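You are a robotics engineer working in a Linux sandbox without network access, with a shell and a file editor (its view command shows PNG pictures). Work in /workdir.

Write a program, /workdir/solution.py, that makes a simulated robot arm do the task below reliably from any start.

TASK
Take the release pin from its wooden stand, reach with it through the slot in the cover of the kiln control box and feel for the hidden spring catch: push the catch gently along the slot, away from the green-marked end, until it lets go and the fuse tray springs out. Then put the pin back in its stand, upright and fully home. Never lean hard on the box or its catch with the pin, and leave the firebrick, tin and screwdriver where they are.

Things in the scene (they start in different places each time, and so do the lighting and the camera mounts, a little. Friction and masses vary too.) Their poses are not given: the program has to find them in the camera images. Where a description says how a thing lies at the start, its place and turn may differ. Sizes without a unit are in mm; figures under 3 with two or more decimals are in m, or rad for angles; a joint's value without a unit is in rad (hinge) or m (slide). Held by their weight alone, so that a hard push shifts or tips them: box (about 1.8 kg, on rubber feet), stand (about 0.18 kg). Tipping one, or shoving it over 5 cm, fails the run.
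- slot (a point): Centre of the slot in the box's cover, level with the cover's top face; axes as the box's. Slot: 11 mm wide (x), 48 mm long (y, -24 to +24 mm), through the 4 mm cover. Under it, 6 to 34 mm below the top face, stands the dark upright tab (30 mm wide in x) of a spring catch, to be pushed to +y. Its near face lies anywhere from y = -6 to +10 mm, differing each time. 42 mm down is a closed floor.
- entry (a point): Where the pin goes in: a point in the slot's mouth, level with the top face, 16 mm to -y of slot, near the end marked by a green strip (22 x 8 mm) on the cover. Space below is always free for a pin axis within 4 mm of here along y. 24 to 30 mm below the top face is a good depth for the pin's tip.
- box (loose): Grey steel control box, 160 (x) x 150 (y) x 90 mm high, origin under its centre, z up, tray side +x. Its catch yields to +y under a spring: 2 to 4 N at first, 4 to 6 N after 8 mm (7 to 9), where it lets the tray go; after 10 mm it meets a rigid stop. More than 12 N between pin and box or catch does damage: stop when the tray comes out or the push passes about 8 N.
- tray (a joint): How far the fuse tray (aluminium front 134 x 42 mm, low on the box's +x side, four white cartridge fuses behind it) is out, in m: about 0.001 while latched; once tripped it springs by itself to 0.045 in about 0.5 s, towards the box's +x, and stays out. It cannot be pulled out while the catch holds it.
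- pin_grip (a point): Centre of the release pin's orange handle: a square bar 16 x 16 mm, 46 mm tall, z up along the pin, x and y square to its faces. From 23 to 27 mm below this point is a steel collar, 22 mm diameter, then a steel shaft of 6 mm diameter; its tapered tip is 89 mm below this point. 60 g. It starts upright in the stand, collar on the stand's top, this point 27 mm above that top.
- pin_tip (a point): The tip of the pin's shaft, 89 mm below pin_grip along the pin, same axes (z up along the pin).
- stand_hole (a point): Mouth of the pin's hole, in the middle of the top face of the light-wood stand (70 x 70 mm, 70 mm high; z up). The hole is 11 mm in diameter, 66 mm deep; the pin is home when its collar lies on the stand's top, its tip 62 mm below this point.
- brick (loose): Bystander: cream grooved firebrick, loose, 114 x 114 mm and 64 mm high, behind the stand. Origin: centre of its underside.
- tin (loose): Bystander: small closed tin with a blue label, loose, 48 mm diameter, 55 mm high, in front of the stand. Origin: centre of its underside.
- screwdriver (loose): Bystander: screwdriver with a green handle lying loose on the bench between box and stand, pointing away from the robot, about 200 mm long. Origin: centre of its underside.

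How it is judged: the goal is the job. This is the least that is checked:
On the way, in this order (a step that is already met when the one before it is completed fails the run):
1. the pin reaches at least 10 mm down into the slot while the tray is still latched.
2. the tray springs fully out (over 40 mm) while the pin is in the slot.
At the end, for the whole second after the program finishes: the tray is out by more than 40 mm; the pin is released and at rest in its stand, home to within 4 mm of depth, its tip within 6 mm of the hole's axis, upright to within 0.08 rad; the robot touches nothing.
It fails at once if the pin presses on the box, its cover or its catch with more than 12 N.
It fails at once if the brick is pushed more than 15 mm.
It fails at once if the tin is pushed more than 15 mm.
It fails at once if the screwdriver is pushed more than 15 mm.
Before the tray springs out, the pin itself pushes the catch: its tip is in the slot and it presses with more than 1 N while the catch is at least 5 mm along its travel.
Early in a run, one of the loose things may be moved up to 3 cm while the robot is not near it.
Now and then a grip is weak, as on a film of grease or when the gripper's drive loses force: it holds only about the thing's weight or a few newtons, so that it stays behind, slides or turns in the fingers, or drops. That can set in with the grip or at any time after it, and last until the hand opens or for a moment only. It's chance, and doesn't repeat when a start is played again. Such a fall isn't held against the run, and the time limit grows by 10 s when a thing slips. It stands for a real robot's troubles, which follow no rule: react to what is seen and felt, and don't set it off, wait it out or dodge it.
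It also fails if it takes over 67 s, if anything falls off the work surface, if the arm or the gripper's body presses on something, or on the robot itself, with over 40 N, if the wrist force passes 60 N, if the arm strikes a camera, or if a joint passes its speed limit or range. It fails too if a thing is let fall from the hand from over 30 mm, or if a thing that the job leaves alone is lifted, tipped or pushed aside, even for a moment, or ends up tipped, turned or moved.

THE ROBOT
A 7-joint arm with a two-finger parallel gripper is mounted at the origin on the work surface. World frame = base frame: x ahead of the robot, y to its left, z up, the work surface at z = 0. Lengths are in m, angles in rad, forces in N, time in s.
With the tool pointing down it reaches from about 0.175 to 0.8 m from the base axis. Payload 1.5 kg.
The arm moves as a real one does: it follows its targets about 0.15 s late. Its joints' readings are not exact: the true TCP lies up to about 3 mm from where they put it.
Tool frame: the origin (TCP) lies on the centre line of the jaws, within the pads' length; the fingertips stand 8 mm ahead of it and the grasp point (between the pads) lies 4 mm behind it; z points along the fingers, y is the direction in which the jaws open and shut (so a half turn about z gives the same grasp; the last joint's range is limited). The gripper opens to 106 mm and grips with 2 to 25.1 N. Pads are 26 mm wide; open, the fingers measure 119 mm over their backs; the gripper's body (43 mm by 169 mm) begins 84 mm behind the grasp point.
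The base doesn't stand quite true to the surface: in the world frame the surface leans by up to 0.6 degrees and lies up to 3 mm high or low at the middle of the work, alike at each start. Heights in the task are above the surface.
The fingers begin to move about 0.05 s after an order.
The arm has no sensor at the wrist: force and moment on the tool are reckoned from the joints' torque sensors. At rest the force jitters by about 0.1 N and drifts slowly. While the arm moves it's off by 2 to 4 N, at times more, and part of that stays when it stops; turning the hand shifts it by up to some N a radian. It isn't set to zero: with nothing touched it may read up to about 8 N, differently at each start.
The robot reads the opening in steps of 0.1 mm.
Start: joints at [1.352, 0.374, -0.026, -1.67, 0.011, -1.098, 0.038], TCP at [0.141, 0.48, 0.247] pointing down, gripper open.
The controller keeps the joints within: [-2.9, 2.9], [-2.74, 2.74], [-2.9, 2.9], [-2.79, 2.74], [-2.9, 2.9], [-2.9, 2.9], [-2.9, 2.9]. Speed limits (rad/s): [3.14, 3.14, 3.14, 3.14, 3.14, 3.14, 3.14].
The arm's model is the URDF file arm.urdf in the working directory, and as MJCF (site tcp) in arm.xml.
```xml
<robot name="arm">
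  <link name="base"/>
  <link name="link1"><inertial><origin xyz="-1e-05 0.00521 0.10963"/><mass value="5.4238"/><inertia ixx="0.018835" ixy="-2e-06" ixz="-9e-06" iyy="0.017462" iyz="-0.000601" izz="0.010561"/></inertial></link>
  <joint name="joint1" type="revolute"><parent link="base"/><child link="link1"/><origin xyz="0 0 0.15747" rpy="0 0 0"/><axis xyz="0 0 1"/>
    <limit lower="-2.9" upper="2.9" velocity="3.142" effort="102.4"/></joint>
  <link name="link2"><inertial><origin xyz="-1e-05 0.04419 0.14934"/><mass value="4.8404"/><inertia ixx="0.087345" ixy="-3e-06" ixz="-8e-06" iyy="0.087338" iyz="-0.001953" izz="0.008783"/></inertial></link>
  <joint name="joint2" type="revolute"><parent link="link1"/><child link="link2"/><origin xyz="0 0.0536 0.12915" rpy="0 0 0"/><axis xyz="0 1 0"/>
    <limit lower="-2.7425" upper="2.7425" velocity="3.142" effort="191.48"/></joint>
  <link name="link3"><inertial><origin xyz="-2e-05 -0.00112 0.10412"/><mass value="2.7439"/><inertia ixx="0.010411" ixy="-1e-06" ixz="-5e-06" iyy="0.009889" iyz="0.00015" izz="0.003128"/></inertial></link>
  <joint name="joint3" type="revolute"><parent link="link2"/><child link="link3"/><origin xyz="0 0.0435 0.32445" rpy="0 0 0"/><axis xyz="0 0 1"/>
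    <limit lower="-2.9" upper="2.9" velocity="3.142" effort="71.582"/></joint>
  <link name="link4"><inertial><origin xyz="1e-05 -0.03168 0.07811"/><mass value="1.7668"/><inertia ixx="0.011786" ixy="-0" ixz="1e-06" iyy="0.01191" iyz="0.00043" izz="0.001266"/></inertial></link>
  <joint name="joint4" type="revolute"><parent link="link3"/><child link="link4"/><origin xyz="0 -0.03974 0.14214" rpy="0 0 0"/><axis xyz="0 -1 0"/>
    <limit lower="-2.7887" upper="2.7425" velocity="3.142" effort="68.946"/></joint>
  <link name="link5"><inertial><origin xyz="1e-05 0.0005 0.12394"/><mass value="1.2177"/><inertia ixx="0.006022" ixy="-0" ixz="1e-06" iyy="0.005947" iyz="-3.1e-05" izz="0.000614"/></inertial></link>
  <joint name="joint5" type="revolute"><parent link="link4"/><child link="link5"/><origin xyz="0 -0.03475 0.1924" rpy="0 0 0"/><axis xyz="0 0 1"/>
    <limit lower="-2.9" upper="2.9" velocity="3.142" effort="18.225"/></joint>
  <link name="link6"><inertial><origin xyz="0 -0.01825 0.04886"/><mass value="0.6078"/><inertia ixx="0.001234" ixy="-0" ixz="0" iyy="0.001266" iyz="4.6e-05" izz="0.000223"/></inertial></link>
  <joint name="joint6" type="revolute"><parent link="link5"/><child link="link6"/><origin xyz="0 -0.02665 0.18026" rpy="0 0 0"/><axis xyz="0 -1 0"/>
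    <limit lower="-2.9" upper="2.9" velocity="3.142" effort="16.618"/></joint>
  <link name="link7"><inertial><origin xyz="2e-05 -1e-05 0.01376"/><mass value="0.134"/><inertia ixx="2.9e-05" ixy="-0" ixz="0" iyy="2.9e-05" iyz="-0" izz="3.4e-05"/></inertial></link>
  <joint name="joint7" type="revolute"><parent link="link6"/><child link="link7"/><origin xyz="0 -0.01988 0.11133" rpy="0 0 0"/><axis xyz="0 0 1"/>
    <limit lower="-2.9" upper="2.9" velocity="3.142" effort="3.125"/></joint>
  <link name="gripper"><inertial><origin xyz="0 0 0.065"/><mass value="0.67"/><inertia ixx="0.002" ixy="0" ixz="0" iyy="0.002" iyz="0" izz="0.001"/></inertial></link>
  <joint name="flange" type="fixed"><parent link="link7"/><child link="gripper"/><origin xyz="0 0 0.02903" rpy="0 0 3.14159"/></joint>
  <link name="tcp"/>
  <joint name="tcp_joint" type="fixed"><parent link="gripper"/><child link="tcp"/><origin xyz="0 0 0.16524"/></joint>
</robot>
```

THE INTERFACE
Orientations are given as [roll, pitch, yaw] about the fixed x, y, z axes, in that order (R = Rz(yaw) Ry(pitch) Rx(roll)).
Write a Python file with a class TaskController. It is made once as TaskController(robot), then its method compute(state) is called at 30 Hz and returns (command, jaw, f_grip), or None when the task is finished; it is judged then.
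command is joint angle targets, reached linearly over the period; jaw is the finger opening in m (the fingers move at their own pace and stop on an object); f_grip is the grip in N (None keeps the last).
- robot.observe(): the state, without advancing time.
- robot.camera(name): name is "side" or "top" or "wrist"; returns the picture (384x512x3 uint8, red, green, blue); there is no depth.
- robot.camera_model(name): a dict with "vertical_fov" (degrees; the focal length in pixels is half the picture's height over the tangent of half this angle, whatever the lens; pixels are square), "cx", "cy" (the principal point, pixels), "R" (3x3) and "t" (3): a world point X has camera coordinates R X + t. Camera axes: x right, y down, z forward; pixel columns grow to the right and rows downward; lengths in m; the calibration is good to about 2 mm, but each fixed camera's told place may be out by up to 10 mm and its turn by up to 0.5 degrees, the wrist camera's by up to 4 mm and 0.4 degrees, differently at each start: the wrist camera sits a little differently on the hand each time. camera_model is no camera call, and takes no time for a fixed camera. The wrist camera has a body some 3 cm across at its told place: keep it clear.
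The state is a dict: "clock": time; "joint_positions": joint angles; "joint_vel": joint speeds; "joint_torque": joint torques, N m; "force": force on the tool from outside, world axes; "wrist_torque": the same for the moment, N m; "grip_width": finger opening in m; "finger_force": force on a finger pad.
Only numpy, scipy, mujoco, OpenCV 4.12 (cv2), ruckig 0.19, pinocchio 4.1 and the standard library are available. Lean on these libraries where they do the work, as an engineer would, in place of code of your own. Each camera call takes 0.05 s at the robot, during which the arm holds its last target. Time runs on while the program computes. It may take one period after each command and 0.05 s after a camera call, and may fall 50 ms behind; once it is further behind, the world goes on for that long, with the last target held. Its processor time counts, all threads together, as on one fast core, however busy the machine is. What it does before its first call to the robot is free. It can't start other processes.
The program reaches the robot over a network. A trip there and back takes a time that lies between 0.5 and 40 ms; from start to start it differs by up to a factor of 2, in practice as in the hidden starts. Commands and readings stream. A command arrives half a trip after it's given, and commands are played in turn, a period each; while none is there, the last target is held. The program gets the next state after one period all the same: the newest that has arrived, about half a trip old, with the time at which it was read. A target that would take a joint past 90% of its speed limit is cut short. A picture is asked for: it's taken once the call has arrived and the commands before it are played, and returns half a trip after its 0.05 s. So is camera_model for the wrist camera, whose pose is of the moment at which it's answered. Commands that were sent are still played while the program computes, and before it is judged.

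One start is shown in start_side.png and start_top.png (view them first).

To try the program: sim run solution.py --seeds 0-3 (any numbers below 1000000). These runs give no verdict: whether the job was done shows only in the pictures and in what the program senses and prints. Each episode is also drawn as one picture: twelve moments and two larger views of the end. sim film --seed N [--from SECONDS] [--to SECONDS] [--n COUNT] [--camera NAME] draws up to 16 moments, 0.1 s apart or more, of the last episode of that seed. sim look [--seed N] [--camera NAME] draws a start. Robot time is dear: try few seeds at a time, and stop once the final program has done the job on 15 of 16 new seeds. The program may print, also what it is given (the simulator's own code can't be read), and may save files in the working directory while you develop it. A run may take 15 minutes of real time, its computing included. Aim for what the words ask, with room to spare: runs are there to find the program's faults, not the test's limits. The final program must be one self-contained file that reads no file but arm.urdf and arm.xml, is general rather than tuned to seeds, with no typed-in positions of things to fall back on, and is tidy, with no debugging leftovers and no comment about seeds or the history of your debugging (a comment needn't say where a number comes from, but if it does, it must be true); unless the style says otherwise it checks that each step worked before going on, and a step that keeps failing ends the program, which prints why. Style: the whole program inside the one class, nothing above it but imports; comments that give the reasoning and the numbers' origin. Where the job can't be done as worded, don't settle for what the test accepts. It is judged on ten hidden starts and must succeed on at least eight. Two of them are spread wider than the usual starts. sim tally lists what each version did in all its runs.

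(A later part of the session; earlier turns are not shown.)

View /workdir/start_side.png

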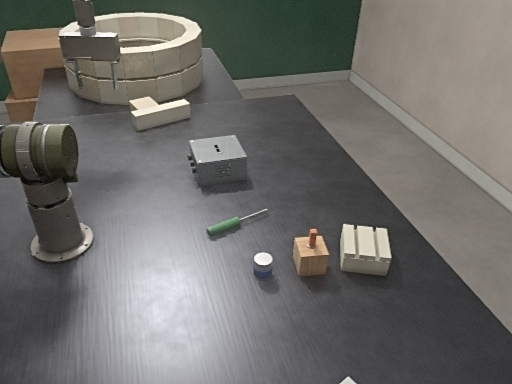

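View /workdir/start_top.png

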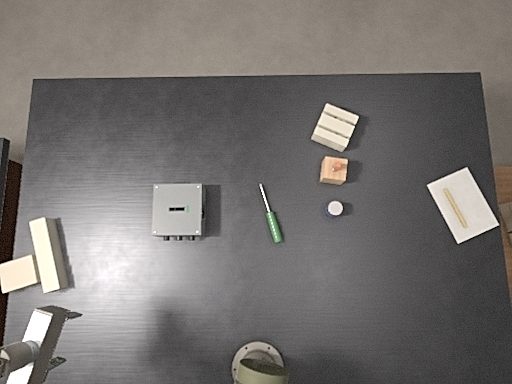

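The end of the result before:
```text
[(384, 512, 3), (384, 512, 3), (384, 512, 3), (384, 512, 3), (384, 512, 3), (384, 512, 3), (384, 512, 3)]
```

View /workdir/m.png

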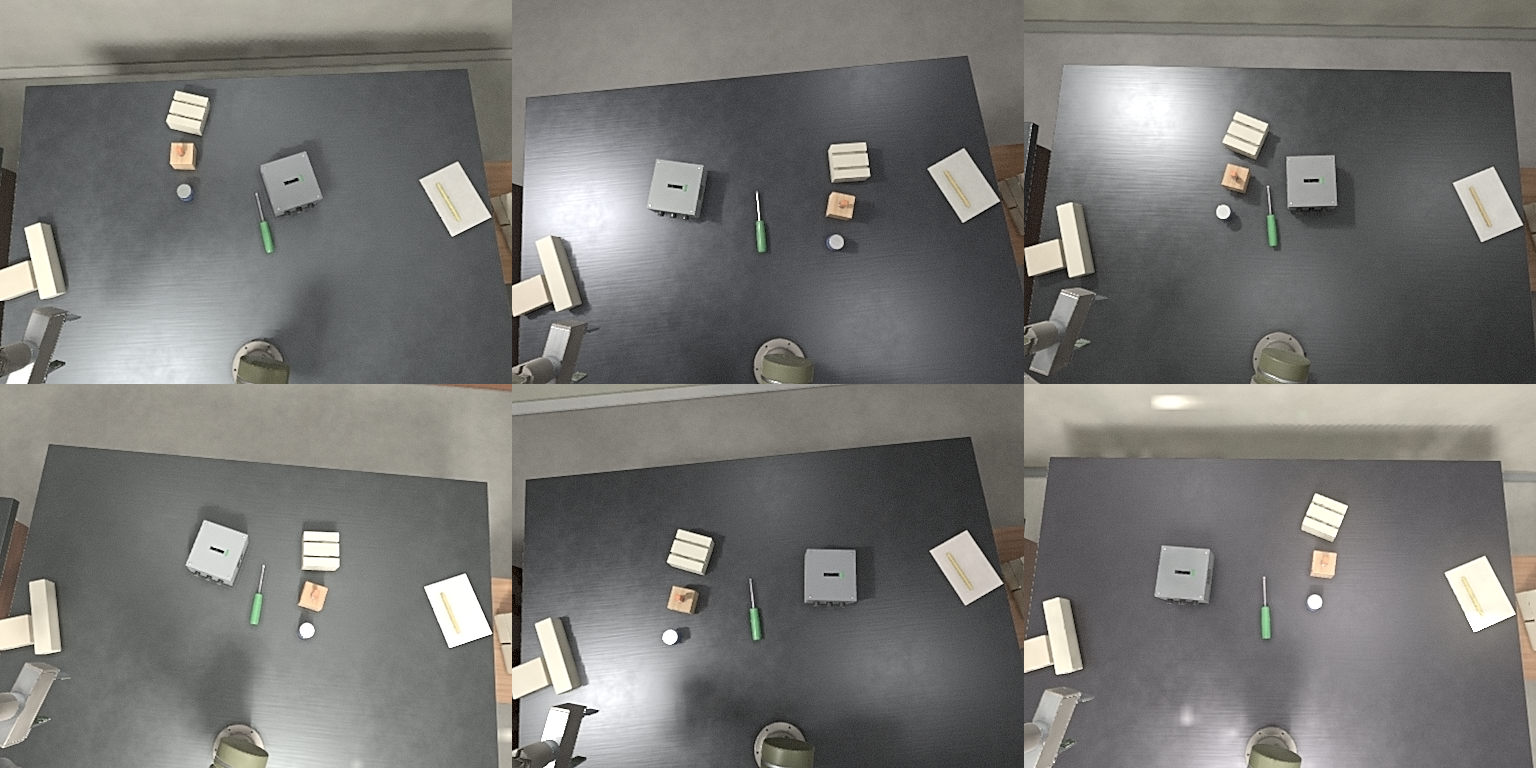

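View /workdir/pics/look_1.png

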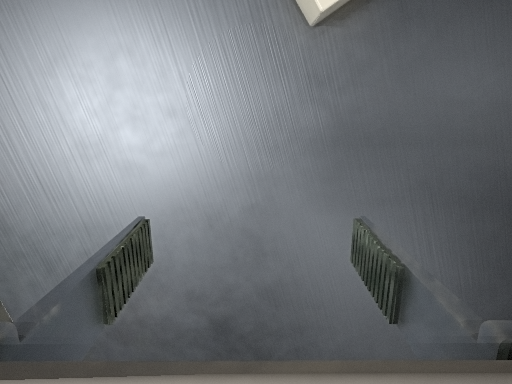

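```bash
cd /workdir; mkdir -p dev; cat > dev/p0.py <<'E'
import numpy as np, pickle, time, mujoco
class TaskController:
    def __init__(s,robot):
        s.r=robot
        m=mujoco.MjModel.from_xml_path('arm.xml'); d=mujoco.MjData(m)
        st=robot.observe(); print(st)
        d.qpos[:]=st['joint_positions']; mujoco.mj_kinematics(m,d)
        p=d.site_xpos[0]; R=d.site_xmat[0].reshape(3,3)
        print(p,R)
        out={}
        for n in ('top','side','wrist'):
            c=robot.camera_model(n); out[n]=(c,robot.camera(n)); print(n,c, -np.array(c['R']).T@c['t'], robot.observe()['clock'])
        Rc=np.array(c['R']); print(R.T@Rc.T, R.T@(-Rc.T@c['t']-p))
        pickle.dump(out,open('dev/p0.pkl','wb'))
    def compute(s,st): return None
E
sim run dev/p0.py --seeds 1
```

```text
seed 1: ran (1.61 s)
  peaks (forces smoothed over 0.04 s; joint_speed as a share of its limit): {'wrist_N': 0.21, 'joint_speed': 0.0}
  printed:
    {'clock': 0.0, 'joint_positions': array([ 1.35225448,  0.38068767, -0.02537537, -1.67663519,  0.01263962,
           -1.09833838,  0.03780051]), 'joint_vel': array([-0.00292978,  0.00875453,  0.00469966, -0.00598045,  0.00470089,
            0.00021373,  0.00100472]), 'joint_torque': array([  0.62169096, -23.50831647,  -0.84387359,  10.65331863,
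            -0.72387017,   0.6755842 ,  -0.10664247]), 'force': array([-0.39331128, -3.44791499, -0.79227776]), 'wrist_torque': array([-0.14476553,  0.04061793, -0.1275722 ]), 'finger_force': 0.0, 'grip_width': 0.10593000000000001}
    [0.13922903 0.47645277 0.2406617 ] [[ 0.28188488  0.95943461 -0.00511308]
     [ 0.95934623 -0.28192862 -0.01307944]
     [-0.01399039 -0.00121831 -0.99990139]]
    top {'vertical_fov': 53.61751932367569, 'cx': 255.0807055995669, 'cy': 186.17586069411254, 'R': array([[-3.99261562e-02, -9.99170200e-01, -8.05067965e-03],
           [-9.75114545e-01,  4.07208495e-02, -2.17929891e-01],
           [ 2.18076883e-01, -8.50768032e-04, -9.75931222e-01]]), 't': array([0.0220605 , 0.54641152, 1.15856683])} [2.81037971e-01 7.77523750e-04 1.24993855e+00] 0.075
    side {'vertical_fov': 47.03338872220089, 'cx': 252.81106143059725, 'cy': 198.423679902374, 'R': array([[ 0.94459293, -0.32795903, -0.01367701],
           [-0.19925283, -0.53978272, -0.81788319],
           [ 0.26084957,  0.77529187, -0.57522171]]), 't': array([-0.52004808,  0.16921155,  1.17375502])} [ 0.21877612 -0.98921971  0.80645195] 0.1667
    wrist {'vertical_fov': 63.68517668247165, 'cx': 254.4004884809007, 'cy': 184.63769070574546, 'R': array([[ 9.59673143e-01, -2.81118114e-01, -2.54066380e-04],
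           [-2.71075948e-01, -9.25630126e-01,  2.64058139e-01],
           [-7.44666976e-02, -2.53340633e-01, -9.64506731e-01]]), 't': array([3.11084948e-04, 4.43250445e-01, 5.19736108e-01])} [0.15855903 0.54204369 0.38424517] 0.2917
    [[ 8.31300430e-04 -9.68106257e-01 -2.50538587e-01]
     [ 9.99999178e-01  5.60267764e-04  1.15311986e-03]
     [-9.75973854e-04 -2.50539339e-01  9.68105928e-01]] [ 6.63644525e-02 -1.21017191e-04 -1.44526031e-01]
1 run
```

```bash
cd /workdir; for s in $(seq 7 30); do sim look --seed $s --camera top >/dev/null; done; ls pics | wc -l; python -c "
import cv2,numpy as np
im=[cv2.imread(f'pics/look_{i}.png')[60:300,100:420] for i in range(8,32)]
cv2.imwrite('m.png',np.vstack([np.hstack(im[i:i+6]) for i in range(0,24,6)]))
a=cv2.imread('start_top.png')[90:260,130:380]
cv2.imwrite('m2.png',cv2.resize(a,None,fx=5,fy=5,interpolation=cv2.INTER_CUBIC))"
```

View /workdir/m.png

View /workdir/m2.png

```text
31
```

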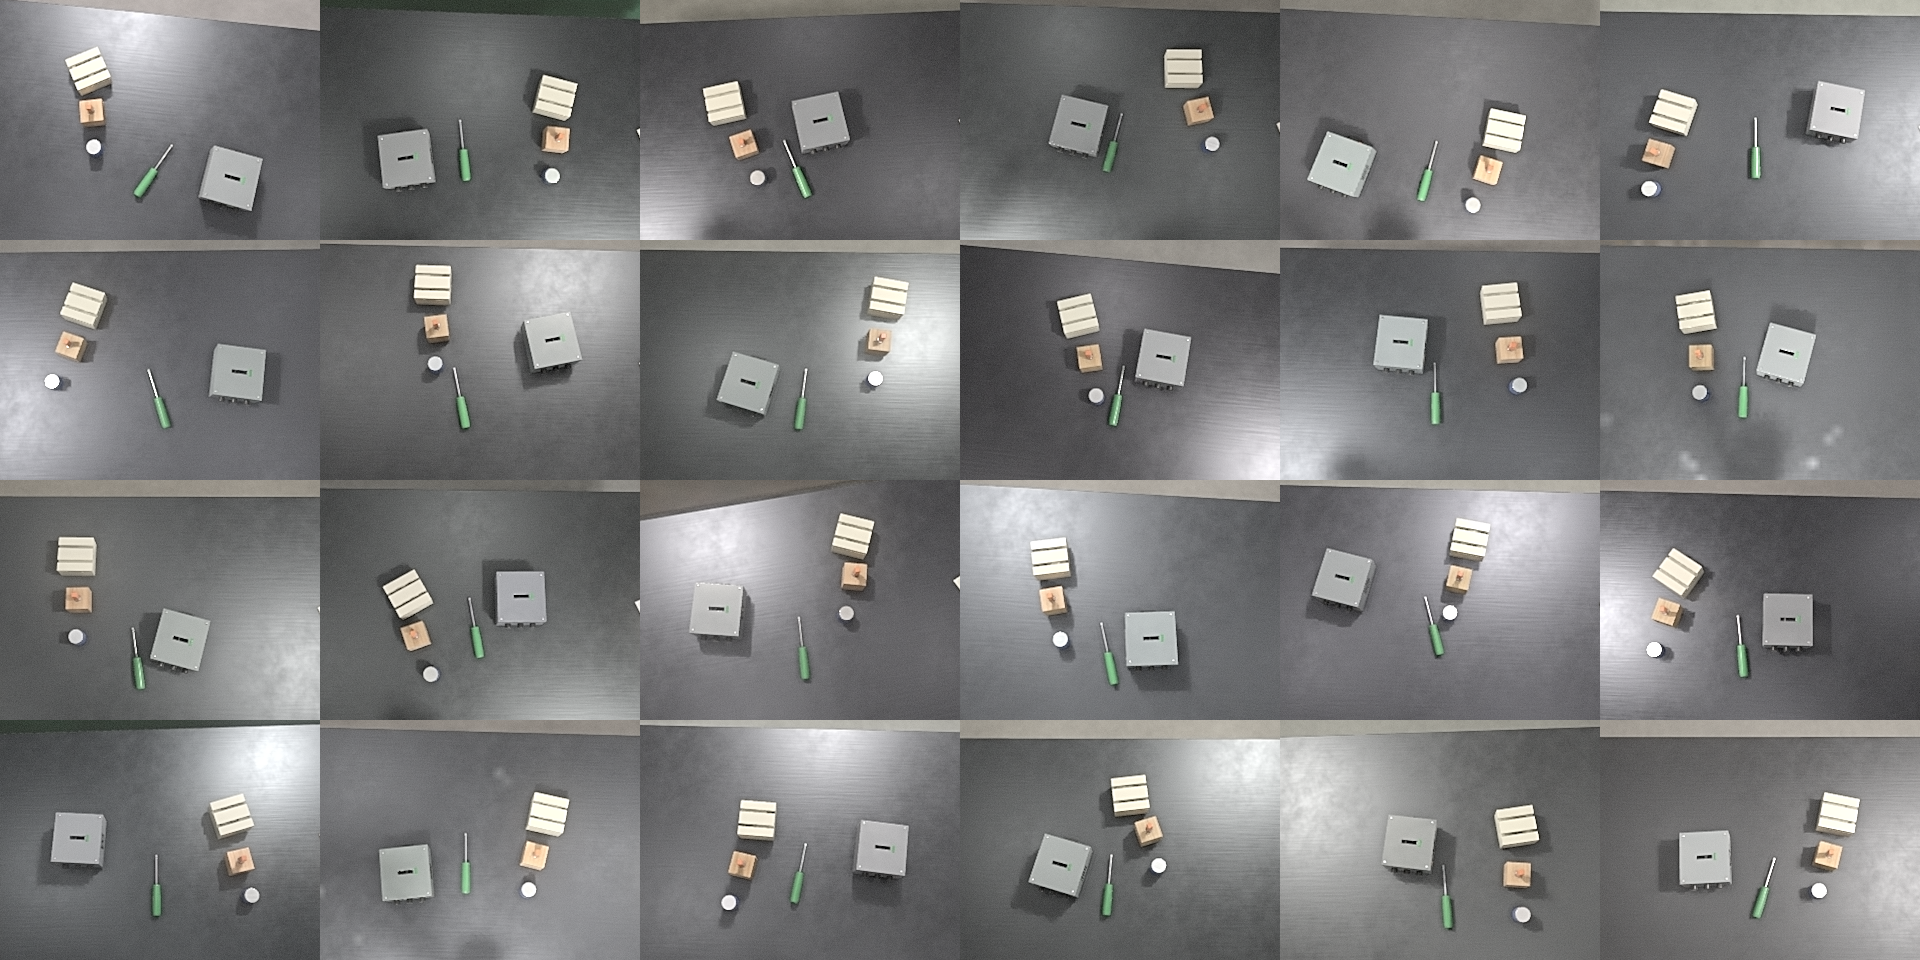

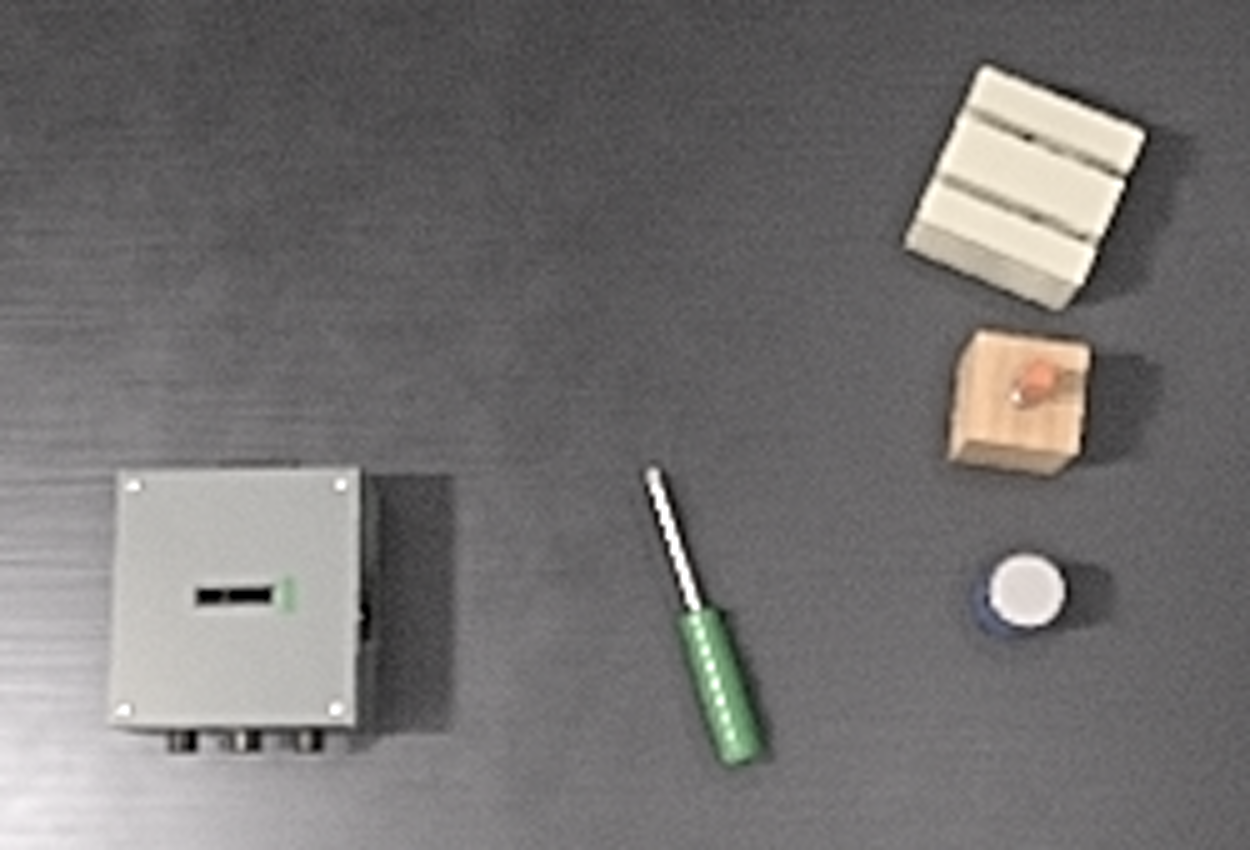

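```bash
cd /workdir; cat > dev/base.py <<'E'
import cv2
import mujoco
import numpy as np
import pickle
from scipy.spatial.transform import Rotation


class TaskController:
    DT = 1 / 30
    def __init__(self, robot):
        cv2.setNumThreads(1)
        self.robot = robot
        self.model = mujoco.MjModel.from_xml_path("arm.xml")
        self.data = mujoco.MjData(self.model)
        self.state = robot.observe()
        self.q = np.array(self.state["joint_positions"])
        self.q_rest = self.q.copy()
        self.jaw, self.grip = 0.106, 25.0
        self.job = self.run()
        self.log=[]; self.shots=[]; self.tag=''

    def compute(self, state):
        self.state = state
        self.log.append((self.tag,dict(state),self.q.copy()))
        try:
            next(self.job)
        except StopIteration:
            pickle.dump((self.log,self.shots),open('dev/data_%d.pkl'%int(abs(self.shots[0]['cam']['cx'])*1000),'wb'))
            print(int(abs(self.shots[0]['cam']['cx'])*1000))
            return None
        return self.q.copy(), self.jaw, self.grip

    def fk(self, q):
        self.data.qpos[:] = q
        mujoco.mj_kinematics(self.model, self.data)
        return self.data.site_xpos[0].copy(), self.data.site_xmat[0].reshape(3, 3).copy()

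    def ik(self, p, R, q):
        q = q.copy()
        J = np.zeros((6, 7))
        for _ in range(30):
            p0, R0 = self.fk(q)
            e = np.r_[p - p0, cv2.Rodrigues(R @ R0.T)[0].ravel()]
            if np.abs(e).max() < 1e-6:
                break
            mujoco.mj_comPos(self.model, self.data)
            mujoco.mj_jacSite(self.model, self.data, J[:3], J[3:], 0)
            W = np.array([1,1,.05,1,.3,1,1])
            dq = (W[:,None]*J.T) @ np.linalg.solve((J*W) @ J.T + 1e-6 * np.eye(6), e)
            q += dq * min(1, 0.3 / np.abs(dq).max())
        return q

    @staticmethod
    def down(yaw):
        c, s = np.cos(yaw), np.sin(yaw)
        return np.array([[c, s, 0], [s, -c, 0], [0, 0, -1.0]])

    def move(self, p, R, speed=0.3):
        p0, R0 = self.fk(self.q)
        w = cv2.Rodrigues(R @ R0.T)[0].ravel()
        d = np.linalg.norm(p - p0)
        T = max(d / speed, np.sqrt(5.8*d/1.5), np.linalg.norm(w) / 1.0, 0.2)
        n = int(np.ceil(T / self.DT))
        for i in range(1, n + 1):
            u = i / n
            s = u ** 3 * (10 - 15 * u + 6 * u * u)
            self.q = self.ik(p0 + s * (p - p0), cv2.Rodrigues(s * w)[0] @ R0, self.q)
            yield

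    def wait(self, t):
        for _ in range(round(t / self.DT)):
            yield

    def shot(self, name='wrist', tag=''):
        img=self.robot.camera(name); cam=self.robot.camera_model(name); st=self.robot.observe()
        s=dict(img=img,cam=cam,st=st,tag=tag,name=name,q=self.q.copy()); self.shots.append(s); return s

    def rectify(self, s, z, x0, y0, nx, ny, res):
        c=s['cam']; f=192/np.tan(np.radians(c['vertical_fov']/2))
        K=np.array([[f,0,c['cx']],[0,f,c['cy']],[0,0,1]])
        R=np.array(c['R']); t=np.array(c['t'])
        H=K@np.c_[R[:,0]*res,R[:,1]*res,R@[x0,y0,z]+t]
        return cv2.warpPerspective(s['img'],H,(nx,ny),flags=cv2.INTER_LINEAR|cv2.WARP_INVERSE_MAP)

    def survey(self,s):
        res=.003; x0,y0=.15,-.55
        im=self.rectify(s,.09,x0,y0,230,367,res).astype(np.float32)
        g=im.mean(2)
        u,v=np.meshgrid(*[np.arange(-15,16)*res]*2)
        best=(-1,)
        for a in np.radians(np.arange(-90,90,10)):
            x=u*np.cos(a)+v*np.sin(a); y=-u*np.sin(a)+v*np.cos(a)
            T=1-np.clip((.0055-abs(x))/res+.5,0,1)*np.clip((.024-abs(y))/res+.5,0,1)
            m=cv2.matchTemplate(g,T.astype(np.float32),cv2.TM_CCOEFF_NORMED)
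            _,sc,_,loc=cv2.minMaxLoc(m)
            if sc>best[0]: best=(sc,a,np.array(loc)+15)
        box=np.array([x0,y0])+best[2]*res
        o=(im[...,0]-im[...,1])/(im.sum(2)+30)
        o=cv2.blur(np.clip(o,0,.08),(23,23))
        _,sc,_,loc=cv2.minMaxLoc(o)
        print('box',best,box,'stand',sc,np.array([x0,y0])+np.array(loc)*res)
        return box,best[1],np.array([x0,y0])+np.array(loc)*res

    def run(self):
        box,by,stand=self.survey(self.shot('top'))
        self.shot('side')
        yield
        yield from self.move(np.r_[self.fk(self.q)[0][:2],.26],self.down(1.2))
        for nm,c,yaw,zs in (('box',box,by,(.25,.19,.13)),('stand',stand,np.arctan2(stand[1],stand[0]),(.25,.19,.145))):
            self.tag=nm
            for z in zs:
                yield from self.move(np.r_[c,z],self.down(yaw))
                yield from self.wait(.5)
                self.shot(tag=nm)
            for dx,dy,da in ((.05,0,0),(-.06,0,0),(0,.08,0),(0,-.08,0),(0,0,1.2),(0,0,-1.2)):
                yield from self.move(np.r_[c+self.down(yaw)[:2,:2]@[dx,dy],.17],self.down(yaw+da))
                yield from self.wait(.5)
                self.shot(tag=nm)
            self.tag='slow'
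            yield from self.move(np.r_[c,.19],self.down(yaw))
            yield from self.wait(.7)
            p,R=self.fk(self.q)
            if nm=='box':
                for d,v,T in (([0,0,-1],.02,1.5),([0,0,0],0,.5),(-R[:,1],.006,3),([0,0,0],0,.5),(R[:,1],.006,1.5),([0,0,0],0,.5),([0,0,1],.02,1.5)):
                    for i in range(int(T*30)):
                        p=p+np.array(d)*v/30; self.q=self.ik(p,R,self.q); yield
            self.tag=''
            yield from self.move(np.r_[c,.25],self.down(yaw))
E
sim run dev/base.py --seeds 1,2
```

```text
seed 1: ran (45.0 s)
  peaks (forces smoothed over 0.04 s; joint_speed as a share of its limit): {'wrist_N': 1.31, 'joint_speed': 0.63}
  printed:
    box (0.9225250482559204, np.float64(0.3490658503988659), array([134, 146])) [ 0.552 -0.112] stand 0.05539444088935852 [0.651 0.224]
    255080
seed 2: ran (44.83 s)
  peaks (forces smoothed over 0.04 s; joint_speed as a share of its limit): {'wrist_N': 1.23, 'joint_speed': 0.64}
  printed:
    box (0.9329910278320312, np.float64(-0.17453292519943295), array([145, 274])) [0.585 0.272] stand 0.05872637778520584 [ 0.465 -0.241]
    255080
seed 1 drawn, picture: /workdir/pics/film_3_1.png
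seed 2 drawn, picture: /workdir/pics/film_3_2.png
2 run
```

```bash
cd /workdir; cat > dev/v.py <<'E'
import pickle,cv2,numpy as np
log,shots=pickle.load(open('dev/data_255080.pkl','rb'))
w=[s['img'][...,::-1] for s in shots if s['name']=='wrist']
cv2.imwrite('m.png',np.vstack([np.hstack(w[i:i+3]) for i in range(0,9,3)]))
cv2.imwrite('m2.png',np.vstack([np.hstack(w[i:i+3]) for i in range(9,18,3)]))
import mujoco
m=mujoco.MjModel.from_xml_path('arm.xml'); d=mujoco.MjData(m)
def fk(q):
    d.qpos[:]=q; mujoco.mj_kinematics(m,d); return d.site_xpos[0].copy(),d.site_xmat[0].reshape(3,3).copy()
np.set_printoptions(precision=2,suppress=True,linewidth=160)
for s in shots[2:]:
    p,R=fk(s['st']['joint_positions']); Rc=np.array(s['cam']['R'])
    print(1e3*R.T@(-Rc.T@s['cam']['t']-p),1e3*cv2.Rodrigues(R.T@Rc.T)[0].ravel(),1e3*(p-fk(s['q'])[0]),1e3*(s['st']['joint_positions']-s['q']),s['st']['force'])
for t,st,q in [l for l in log if l[0]=='slow'][20:330:3]:
    print('%.2f'%st['clock'],1e3*fk(q)[0],1e3*(fk(st['joint_positions'])[0]-fk(q)[0]),st['force'],st['wrist_torque'])
E
python dev/v.py; python -c "import matplotlib"
```

View /workdir/m.png

View /workdir/m2.png

```text
[  66.41   -0.08 -144.72] [-199.33 -197.55 1561.01] [-0.21  0.19 -0.01] [ 0.49 -0.11 -0.07 -0.25 -0.04 -0.01  0.02] [-3.52 -1.84 -2.07]
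[  66.4    -0.08 -144.71] [-199.36 -197.56 1561.01] [0.15 0.08 0.35] [-0.1  -0.41  0.08  0.29  0.06 -0.03  0.08] [-0.85 -2.84 -1.32]
[  66.41   -0.07 -144.73] [-199.33 -197.54 1561.02] [0.14 0.08 0.47] [ 0.13 -0.63 -0.14  0.17  0.01 -0.01  0.  ] [-0.71 -0.8  -0.98]
[  66.4    -0.08 -144.72] [-199.34 -197.54 1561.  ] [-0.25  0.18 -0.1 ] [ 0.35 -0.07 -0.04 -0.42  0.19  0.07 -0.01] [-2.92 -1.81 -1.5 ]
[  66.42   -0.07 -144.72] [-199.34 -197.54 1561.03] [ 0.25 -0.16 -0.06] [-0.48  0.3   0.15  0.37 -0.23 -0.04 -0.05] [-4.04 -1.09 -2.42]
[  66.41   -0.08 -144.73] [-199.33 -197.54 1561.  ] [-0.18  0.35  0.02] [ 0.75 -0.12 -0.09 -0.18 -0.04  0.07 -0.  ] [-2.93 -2.27 -3.95]
[  66.41   -0.07 -144.71] [-199.37 -197.54 1561.02] [ 0.07 -0.33 -0.2 ] [-0.67  0.14  0.17 -0.22  0.21  0.01 -0.01] [-3.17 -1.65 -3.28]
[  66.4    -0.08 -144.73] [-199.34 -197.53 1561.  ] [0.04 0.05 0.03] [ 0.14  0.07 -0.13  0.21  0.03 -0.08  0.02] [-0.15 -2.59 -3.06]
[  66.41   -0.08 -144.73] [-199.32 -197.55 1561.01] [-0.03  0.01 -0.01] [ 0.01 -0.03  0.06 -0.09 -0.07  0.05  0.01] [-3.01  1.29 -3.66]
[  66.4    -0.1  -144.73] [-199.33 -197.53 1560.97] [0.04 0.18 0.04] [ 0.42 -0.14 -0.07 -0.1  -0.03  0.01 -0.01] [-2.44 -2.38 -2.39]
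[  66.4    -0.08 -144.72] [-199.33 -197.54 1561.  ] [0.29 0.05 0.33] [-0.08 -0.48  0.41  0.33 -0.04 -0.04 -0.01] [-4.81 -2.59 -1.89]
[  66.4    -0.08 -144.74] [-199.31 -197.52 1561.01] [ 0.14 -0.07  0.32] [ 0.17 -0.48 -0.18  0.18 -0.03  0.01 -0.01] [-3.61 -2.44 -3.68]
[  66.4    -0.08 -144.73] [-199.33 -197.54 1561.  ] [-0.18  0.1  -0.07] [ 0.   -0.12 -0.06 -0.45  0.18  0.04 -0.07] [-3.86 -0.2  -3.47]
[  66.41   -0.08 -144.73] [-199.33 -197.53 1560.99] [ 0.16 -0.11 -0.05] [-0.15  0.36  0.11  0.42 -0.05 -0.03 -0.  ] [-4.31 -1.85 -2.72]
[  66.4    -0.09 -144.72] [-199.33 -197.55 1560.99] [0.07 0.28 0.05] [ 0.57 -0.24 -0.03 -0.26 -0.06  0.01 -0.  ] [-2.96 -1.94 -4.78]
[  66.4    -0.08 -144.72] [-199.33 -197.54 1561.  ] [-0.14 -0.3  -0.01] [-0.73 -0.04  0.05 -0.09  0.12  0.01 -0.  ] [-1.12 -1.11 -4.04]
[  66.41   -0.08 -144.72] [-199.34 -197.54 1561.  ] [0.07 0.03 0.02] [ 0.19  0.08 -0.12  0.19  0.08 -0.11  0.02] [-0.3  -1.19 -1.67]
[  66.41   -0.08 -144.73] [-199.32 -197.54 1561.01] [-0.01  0.03 -0.02] [ 0.02 -0.03  0.06 -0.1  -0.06  0.06  0.01] [-4.31  0.64 -4.32]
15.81 [585.   272.   183.07] [-0.62  0.32 -6.77] [-4.77  0.74 -4.71] [ 0.16 -0.49 -0.24]
15.91 [585.  272.  185.8] [-0.61  0.37 -6.45] [-4.34  1.12 -2.56] [ 0.08 -0.31 -0.28]
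16.01 [585.   272.   187.93] [-0.56  0.35 -5.58] [-4.36 -1.89 -0.51] [ 0.1  -0.2  -0.18]
16.11 [585.   272.   189.29] [-0.53  0.34 -4.31] [-4.59 -0.85 -1.96] [ 0.17 -0.26 -0.25]
16.21 [585.  272.  189.9] [-0.5   0.33 -2.92] [-1.48 -1.82 -2.57] [ 0.25 -0.13 -0.04]
16.31 [585. 272. 190.] [-0.5   0.32 -1.79] [-1.42 -2.16 -3.49] [ 0.34 -0.14 -0.04]
16.41 [585. 272. 190.] [-0.52  0.31 -1.26] [-1.76 -2.25 -4.39] [ 0.41 -0.16 -0.07]
16.51 [585. 272. 190.] [-0.47  0.31 -0.93] [-1.05 -2.02 -4.24] [ 0.39 -0.12 -0.03]
16.61 [585. 272. 190.] [-0.26  0.2  -0.51] [-1.58 -1.6  -3.87] [ 0.34 -0.14 -0.07]
16.71 [585. 272. 190.] [-0.15  0.06 -0.28] [-1.4 -1.9 -4.1] [ 0.37 -0.13 -0.06]
16.81 [585. 272. 190.] [-0.08  0.01 -0.15] [-1.48 -2.14 -4.22] [ 0.39 -0.14 -0.07]
16.91 [585. 272. 190.] [-0.03 -0.01 -0.08] [-1.57 -2.23 -4.06] [ 0.39 -0.14 -0.06]
17.01 [585. 272. 190.] [-0.01 -0.03 -0.04] [-1.58 -2.18 -4.23] [ 0.39 -0.15 -0.07]
17.11 [585. 272. 188.] [-0.   -0.02  1.97] [-1.61 -2.21 -4.24] [ 0.39 -0.14 -0.07]
17.21 [585. 272. 186.] [0.13 0.05 3.96] [-1.85 -2.08 -4.4 ] [ 0.38 -0.14 -0.08]
17.31 [585. 272. 184.] [1.14 0.48 5.67] [-1.68 -2.14 -4.02] [ 0.4  -0.16 -0.08]
17.41 [585. 272. 182.] [0.64 0.19 4.92] [-2.14 -2.07 -4.49] [ 0.4  -0.16 -0.11]
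17.51 [585. 272. 180.] [ 0.36 -0.02  4.24] [-1.4  -2.32 -5.18] [ 0.47 -0.16 -0.06]
17.61 [585. 272. 178.] [ 0.31 -0.11  4.02] [-1.62 -2.57 -4.65] [ 0.44 -0.16 -0.07]
17.71 [585. 272. 176.] [ 0.26 -0.21  3.85] [-1.49 -2.5  -4.39] [ 0.4  -0.14 -0.07]
17.81 [585. 272. 174.] [ 0.2  -0.19  3.76] [-2.5  -2.01 -4.08] [ 0.37 -0.18 -0.14]
17.91 [585. 272. 172.] [ 0.14 -0.14  3.69] [-2.42 -2.21 -4.05] [ 0.39 -0.17 -0.13]
18.01 [585. 272. 170.] [ 0.12 -0.16  3.66] [-2.   -2.27 -3.96] [ 0.38 -0.15 -0.1 ]
18.11 [585. 272. 168.] [ 0.1  -0.13  3.64] [-2.24 -2.09 -3.1 ] [ 0.31 -0.14 -0.12]
18.21 [585. 272. 166.] [ 0.1  -0.15  3.62] [-1.82 -1.57 -2.35] [ 0.22 -0.11 -0.1 ]
18.31 [585. 272. 164.] [ 0.09 -0.13  3.62] [-2.13 -0.93 -2.23] [ 0.19 -0.13 -0.13]
18.41 [585. 272. 162.] [ 0.1  -0.15  3.62] [-2.43 -0.67 -2.07] [ 0.18 -0.14 -0.17]
18.51 [585. 272. 160.] [ 0.1  -0.15  3.62] [-2.51 -0.74 -2.12] [ 0.17 -0.14 -0.17]
18.61 [585. 272. 160.] [ 0.09 -0.17  1.61] [-2.79 -0.45 -2.68] [ 0.2  -0.16 -0.19]
18.71 [585. 272. 160.] [-0.08 -0.24  0.17] [-2.5  -1.16 -2.5 ] [ 0.21 -0.13 -0.15]
18.81 [585. 272. 160.] [ 0.12 -0.16  0.12] [-2.47 -0.86 -2.43] [ 0.2  -0.15 -0.17]
18.91 [585. 272. 160.] [ 0.14 -0.15  0.07] [-2.49 -0.73 -2.5 ] [ 0.2  -0.14 -0.17]
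19.01 [585. 272. 160.] [ 0.18 -0.13  0.13] [-2.64 -0.6  -2.46] [ 0.19 -0.15 -0.18]
19.11 [585.1  272.59 160.  ] [ 0.   -0.62  0.07] [-2.72 -0.55 -2.59] [ 0.21 -0.16 -0.19]
19.21 [585.21 273.18 160.  ] [-0.15 -1.03  0.08] [-2.66 -0.43 -2.46] [ 0.2  -0.15 -0.18]
19.31 [585.31 273.77 160.  ] [-0.57 -1.25 -0.44] [-2.45 -0.39 -2.43] [ 0.18 -0.13 -0.17]
19.41 [585.42 274.36 160.  ] [-0.99 -1.46 -0.78] [-2.41 -0.77 -2.89] [ 0.22 -0.13 -0.15]
19.51 [585.52 274.95 160.  ] [-0.61 -1.3  -0.44] [-2.05 -0.39 -3.06] [ 0.23 -0.15 -0.15]
19.61 [585.63 275.55 160.  ] [-0.43 -1.19 -0.24] [-2.88 -0.44 -2.85] [ 0.21 -0.17 -0.2 ]
19.71 [585.73 276.14 160.  ] [-0.33 -1.18 -0.16] [-2.83 -0.77 -2.96] [ 0.24 -0.16 -0.19]
19.81 [585.83 276.73 160.  ] [-0.26 -1.17 -0.09] [-2.62 -0.61 -3.11] [ 0.24 -0.16 -0.17]
19.91 [585.94 277.32 160.  ] [-0.22 -1.16 -0.06] [-2.55 -0.59 -3.51] [ 0.27 -0.16 -0.18]
20.01 [586.04 277.91 160.  ] [-0.2  -1.16 -0.03] [-2.42 -0.58 -3.81] [ 0.3  -0.16 -0.16]
20.11 [586.15 278.5  160.  ] [-0.18 -1.18 -0.02] [-2.92 -0.74 -4.01] [ 0.31 -0.18 -0.19]
20.21 [586.25 279.09 160.  ] [-0.16 -1.19 -0.  ] [-3.04 -0.76 -4.13] [ 0.32 -0.2  -0.21]
20.31 [586.35 279.68 160.  ] [-0.21 -1.07 -0.03] [-3.07 -0.8  -4.23] [ 0.34 -0.2  -0.2 ]
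20.41 [586.46 280.27 160.  ] [-0.21 -1.04 -0.03] [-3.03 -1.04 -4.55] [ 0.36 -0.21 -0.2 ]
20.51 [586.56 280.86 160.  ] [-0.2  -1.07 -0.02] [-2.89 -1.15 -4.49] [ 0.37 -0.2  -0.18]
20.61 [586.67 281.45 160.  ] [-0.2  -1.07 -0.02] [-2.82 -1.07 -4.54] [ 0.37 -0.2  -0.18]
20.71 [586.77 282.05 160.  ] [-0.19 -1.09 -0.02] [-2.65 -1.18 -4.64] [ 0.38 -0.19 -0.17]
20.81 [586.88 282.64 160.  ] [-0.19 -1.1  -0.01] [-2.88 -1.42 -4.65] [ 0.39 -0.21 -0.18]
20.91 [586.98 283.23 160.  ] [-0.19 -1.09 -0.  ] [-2.95 -1.35 -4.41] [ 0.37 -0.2  -0.18]
21.01 [587.08 283.82 160.  ] [-0.23 -0.99 -0.03] [-2.85 -0.86 -4.5 ] [ 0.36 -0.2  -0.19]
21.11 [587.19 284.41 160.  ] [-0.22 -1.01 -0.02] [-2.65 -0.34 -4.67] [ 0.35 -0.19 -0.19]
21.21 [587.29 285.   160.  ] [-0.21 -1.03 -0.02] [-3.07 -0.83 -4.45] [ 0.35 -0.21 -0.2 ]
21.31 [587.4  285.59 160.  ] [-0.21 -1.05 -0.02] [-2.93 -0.42 -4.82] [ 0.36 -0.21 -0.2 ]
21.41 [587.5  286.18 160.  ] [-0.2  -1.06 -0.02] [-2.77 -0.65 -4.98] [ 0.38 -0.21 -0.19]
21.51 [587.6  286.77 160.  ] [-0.2  -1.07 -0.01] [-2.83 -0.64 -4.57] [ 0.35 -0.2  -0.19]
21.61 [587.71 287.36 160.  ] [-0.19 -1.09 -0.  ] [-2.75 -0.87 -4.57] [ 0.36 -0.19 -0.17]
21.71 [587.81 287.95 160.  ] [-0.19 -1.1  -0.01] [-2.64 -0.9  -4.18] [ 0.33 -0.19 -0.18]
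21.81 [587.92 288.54 160.  ] [-0.22 -1.   -0.02] [-2.6  -0.99 -4.22] [ 0.33 -0.18 -0.17]
21.91 [588.02 289.14 160.  ] [-0.23 -1.   -0.03] [-2.53 -1.76 -4.4 ] [ 0.38 -0.18 -0.14]
22.01 [588.13 289.73 160.  ] [-0.22 -1.03 -0.02] [-2.2  -2.22 -4.4 ] [ 0.4  -0.17 -0.11]
22.11 [588.13 289.73 160.  ] [-0.11 -0.44 -0.02] [-2.06 -2.09 -4.43] [ 0.4  -0.15 -0.1 ]
22.21 [588.13 289.73 160.  ] [-0.08 -0.02 -0.06] [-2.21 -1.55 -4.14] [ 0.37 -0.16 -0.13]
22.31 [588.13 289.73 160.  ] [-0.03 -0.01 -0.02] [-2.13 -1.59 -4.14] [ 0.36 -0.16 -0.12]
22.41 [588.13 289.73 160.  ] [-0.02  0.01 -0.  ] [-2.12 -1.84 -4.14] [ 0.37 -0.16 -0.11]
22.51 [588.13 289.73 160.  ] [-0.02  0.02  0.01] [-2.24 -1.87 -4.19] [ 0.38 -0.17 -0.12]
22.61 [588.02 289.14 160.  ] [0.09 0.6  0.01] [-2.24 -1.95 -4.33] [ 0.39 -0.17 -0.11]
22.71 [587.92 288.54 160.  ] [0.19 1.21 0.01] [-2.27 -1.93 -4.22] [ 0.37 -0.16 -0.12]
22.81 [587.81 287.95 160.  ] [0.3  1.77 0.  ] [-2.23 -1.86 -4.2 ] [ 0.38 -0.17 -0.12]
22.91 [587.71 287.36 160.  ] [ 0.24  2.24 -0.27] [-2.11 -1.66 -3.96] [ 0.37 -0.15 -0.11]
23.01 [587.6  286.77 160.  ] [ 0.04  1.82 -0.46] [-2.35 -1.41 -3.63] [ 0.31 -0.16 -0.14]
23.11 [587.5  286.18 160.  ] [ 0.16  1.58 -0.18] [-2.65 -1.74 -3.24] [ 0.3  -0.16 -0.16]
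23.21 [587.4  285.59 160.  ] [ 0.14  1.43 -0.09] [-2.64 -1.58 -2.93] [ 0.27 -0.16 -0.16]
23.31 [587.29 285.   160.  ] [ 0.16  1.29 -0.04] [-3.03 -1.42 -2.82] [ 0.25 -0.17 -0.19]
23.41 [587.19 284.41 160.  ] [ 0.16  1.24 -0.02] [-3.2  -1.29 -2.82] [ 0.25 -0.18 -0.21]
23.51 [587.08 283.82 160.  ] [ 0.15  1.23 -0.01] [-3.42 -1.85 -2.47] [ 0.25 -0.18 -0.21]
23.61 [586.98 283.23 160.  ] [ 0.15  1.23 -0.01] [-3.29 -1.46 -2.58] [ 0.24 -0.18 -0.21]
23.71 [586.88 282.64 160.  ] [ 0.14  1.25 -0.01] [-3.52 -1.52 -2.51] [ 0.24 -0.18 -0.23]
23.81 [586.77 282.05 160.  ] [ 0.13  1.25 -0.01] [-3.87 -1.96 -2.16] [ 0.24 -0.19 -0.24]
23.91 [586.67 281.45 160.  ] [ 0.13  1.27 -0.02] [-3.45 -1.69 -1.52] [ 0.17 -0.16 -0.21]
24.01 [586.56 280.86 160.  ] [ 0.12  1.29 -0.02] [-3.22 -1.28 -1.88] [ 0.18 -0.16 -0.21]
24.11 [586.56 280.86 160.  ] [ 0.01  0.71 -0.02] [-3.16 -1.29 -1.43] [ 0.15 -0.15 -0.2 ]
24.21 [586.56 280.86 160.  ] [-0.02  0.29  0.01] [-2.78 -1.34 -1.47] [ 0.15 -0.13 -0.17]
24.31 [586.56 280.86 160.  ] [-0.07  0.27 -0.03] [-2.81 -1.4  -1.47] [ 0.14 -0.14 -0.18]
24.41 [586.56 280.86 160.  ] [-0.07  0.18 -0.04] [-2.8  -1.51 -1.5 ] [ 0.16 -0.13 -0.18]
24.51 [586.56 280.86 160.  ] [-0.    0.02 -0.01] [-2.67 -1.44 -1.57] [ 0.17 -0.13 -0.16]
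24.61 [586.56 280.86 162.  ] [-0.03  0.08 -2.02] [-2.61 -1.47 -1.39] [ 0.15 -0.12 -0.16]
24.71 [586.56 280.86 164.  ] [-0.12 -0.01 -3.68] [-2.61 -1.73 -1.57] [ 0.17 -0.14 -0.15]
24.81 [586.56 280.86 166.  ] [-0.9  -0.36 -4.34] [-3.38 -2.13 -1.63] [ 0.18 -0.14 -0.19]
24.91 [586.56 280.86 168.  ] [-0.53 -0.26 -4.09] [-2.28 -2.53 -1.1 ] [ 0.18 -0.1  -0.1 ]
25.01 [586.56 280.86 170.  ] [-0.29 -0.06 -3.81] [-2.52 -2.63 -1.92] [ 0.25 -0.13 -0.13]
25.11 [586.56 280.86 172.  ] [-0.2  -0.03 -3.76] [-2.41 -2.08 -2.42] [ 0.25 -0.14 -0.14]
25.21 [586.56 280.86 174.  ] [-0.11 -0.04 -3.7 ] [-2.09 -2.11 -3.35] [ 0.32 -0.15 -0.1 ]
25.31 [586.56 280.86 176.  ] [-0.04 -0.09 -3.68] [-2.1  -1.91 -4.47] [ 0.4  -0.17 -0.12]
25.41 [586.56 280.86 178.  ] [-0.03 -0.04 -3.66] [-2.88 -1.93 -3.99] [ 0.37 -0.19 -0.16]
25.51 [586.56 280.86 180.  ] [-0.02 -0.04 -3.64] [-3.33 -2.16 -3.08] [ 0.3  -0.19 -0.19]
25.61 [586.56 280.86 182.  ] [-0.02 -0.02 -3.64] [-3.24 -2.4  -2.89] [ 0.3  -0.18 -0.18]
25.71 [586.56 280.86 184.  ] [-0.02 -0.01 -3.63] [-2.99 -2.74 -3.36] [ 0.35 -0.18 -0.16]
25.81 [586.56 280.86 186.  ] [-0.02  0.01 -3.62] [-2.5  -2.32 -3.08] [ 0.32 -0.15 -0.13]
25.91 [586.56 280.86 188.  ] [-0.02  0.01 -3.62] [-2.07 -2.75 -3.25] [ 0.34 -0.14 -0.09]
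26.01 [586.56 280.86 190.  ] [-0.03  0.02 -3.62] [-1.62 -2.11 -2.28] [ 0.24 -0.11 -0.07]
41.19 [ 465.  -241.   170.1] [-0.01  0.02 -0.11] [-4.36  0.55 -4.29] [-0.09 -0.5   0.02]
Traceback (most recent call last):
  File "<string>", line 1, in <module>
    import matplotlib
ModuleNotFoundError: No module named 'matplotlib'
```

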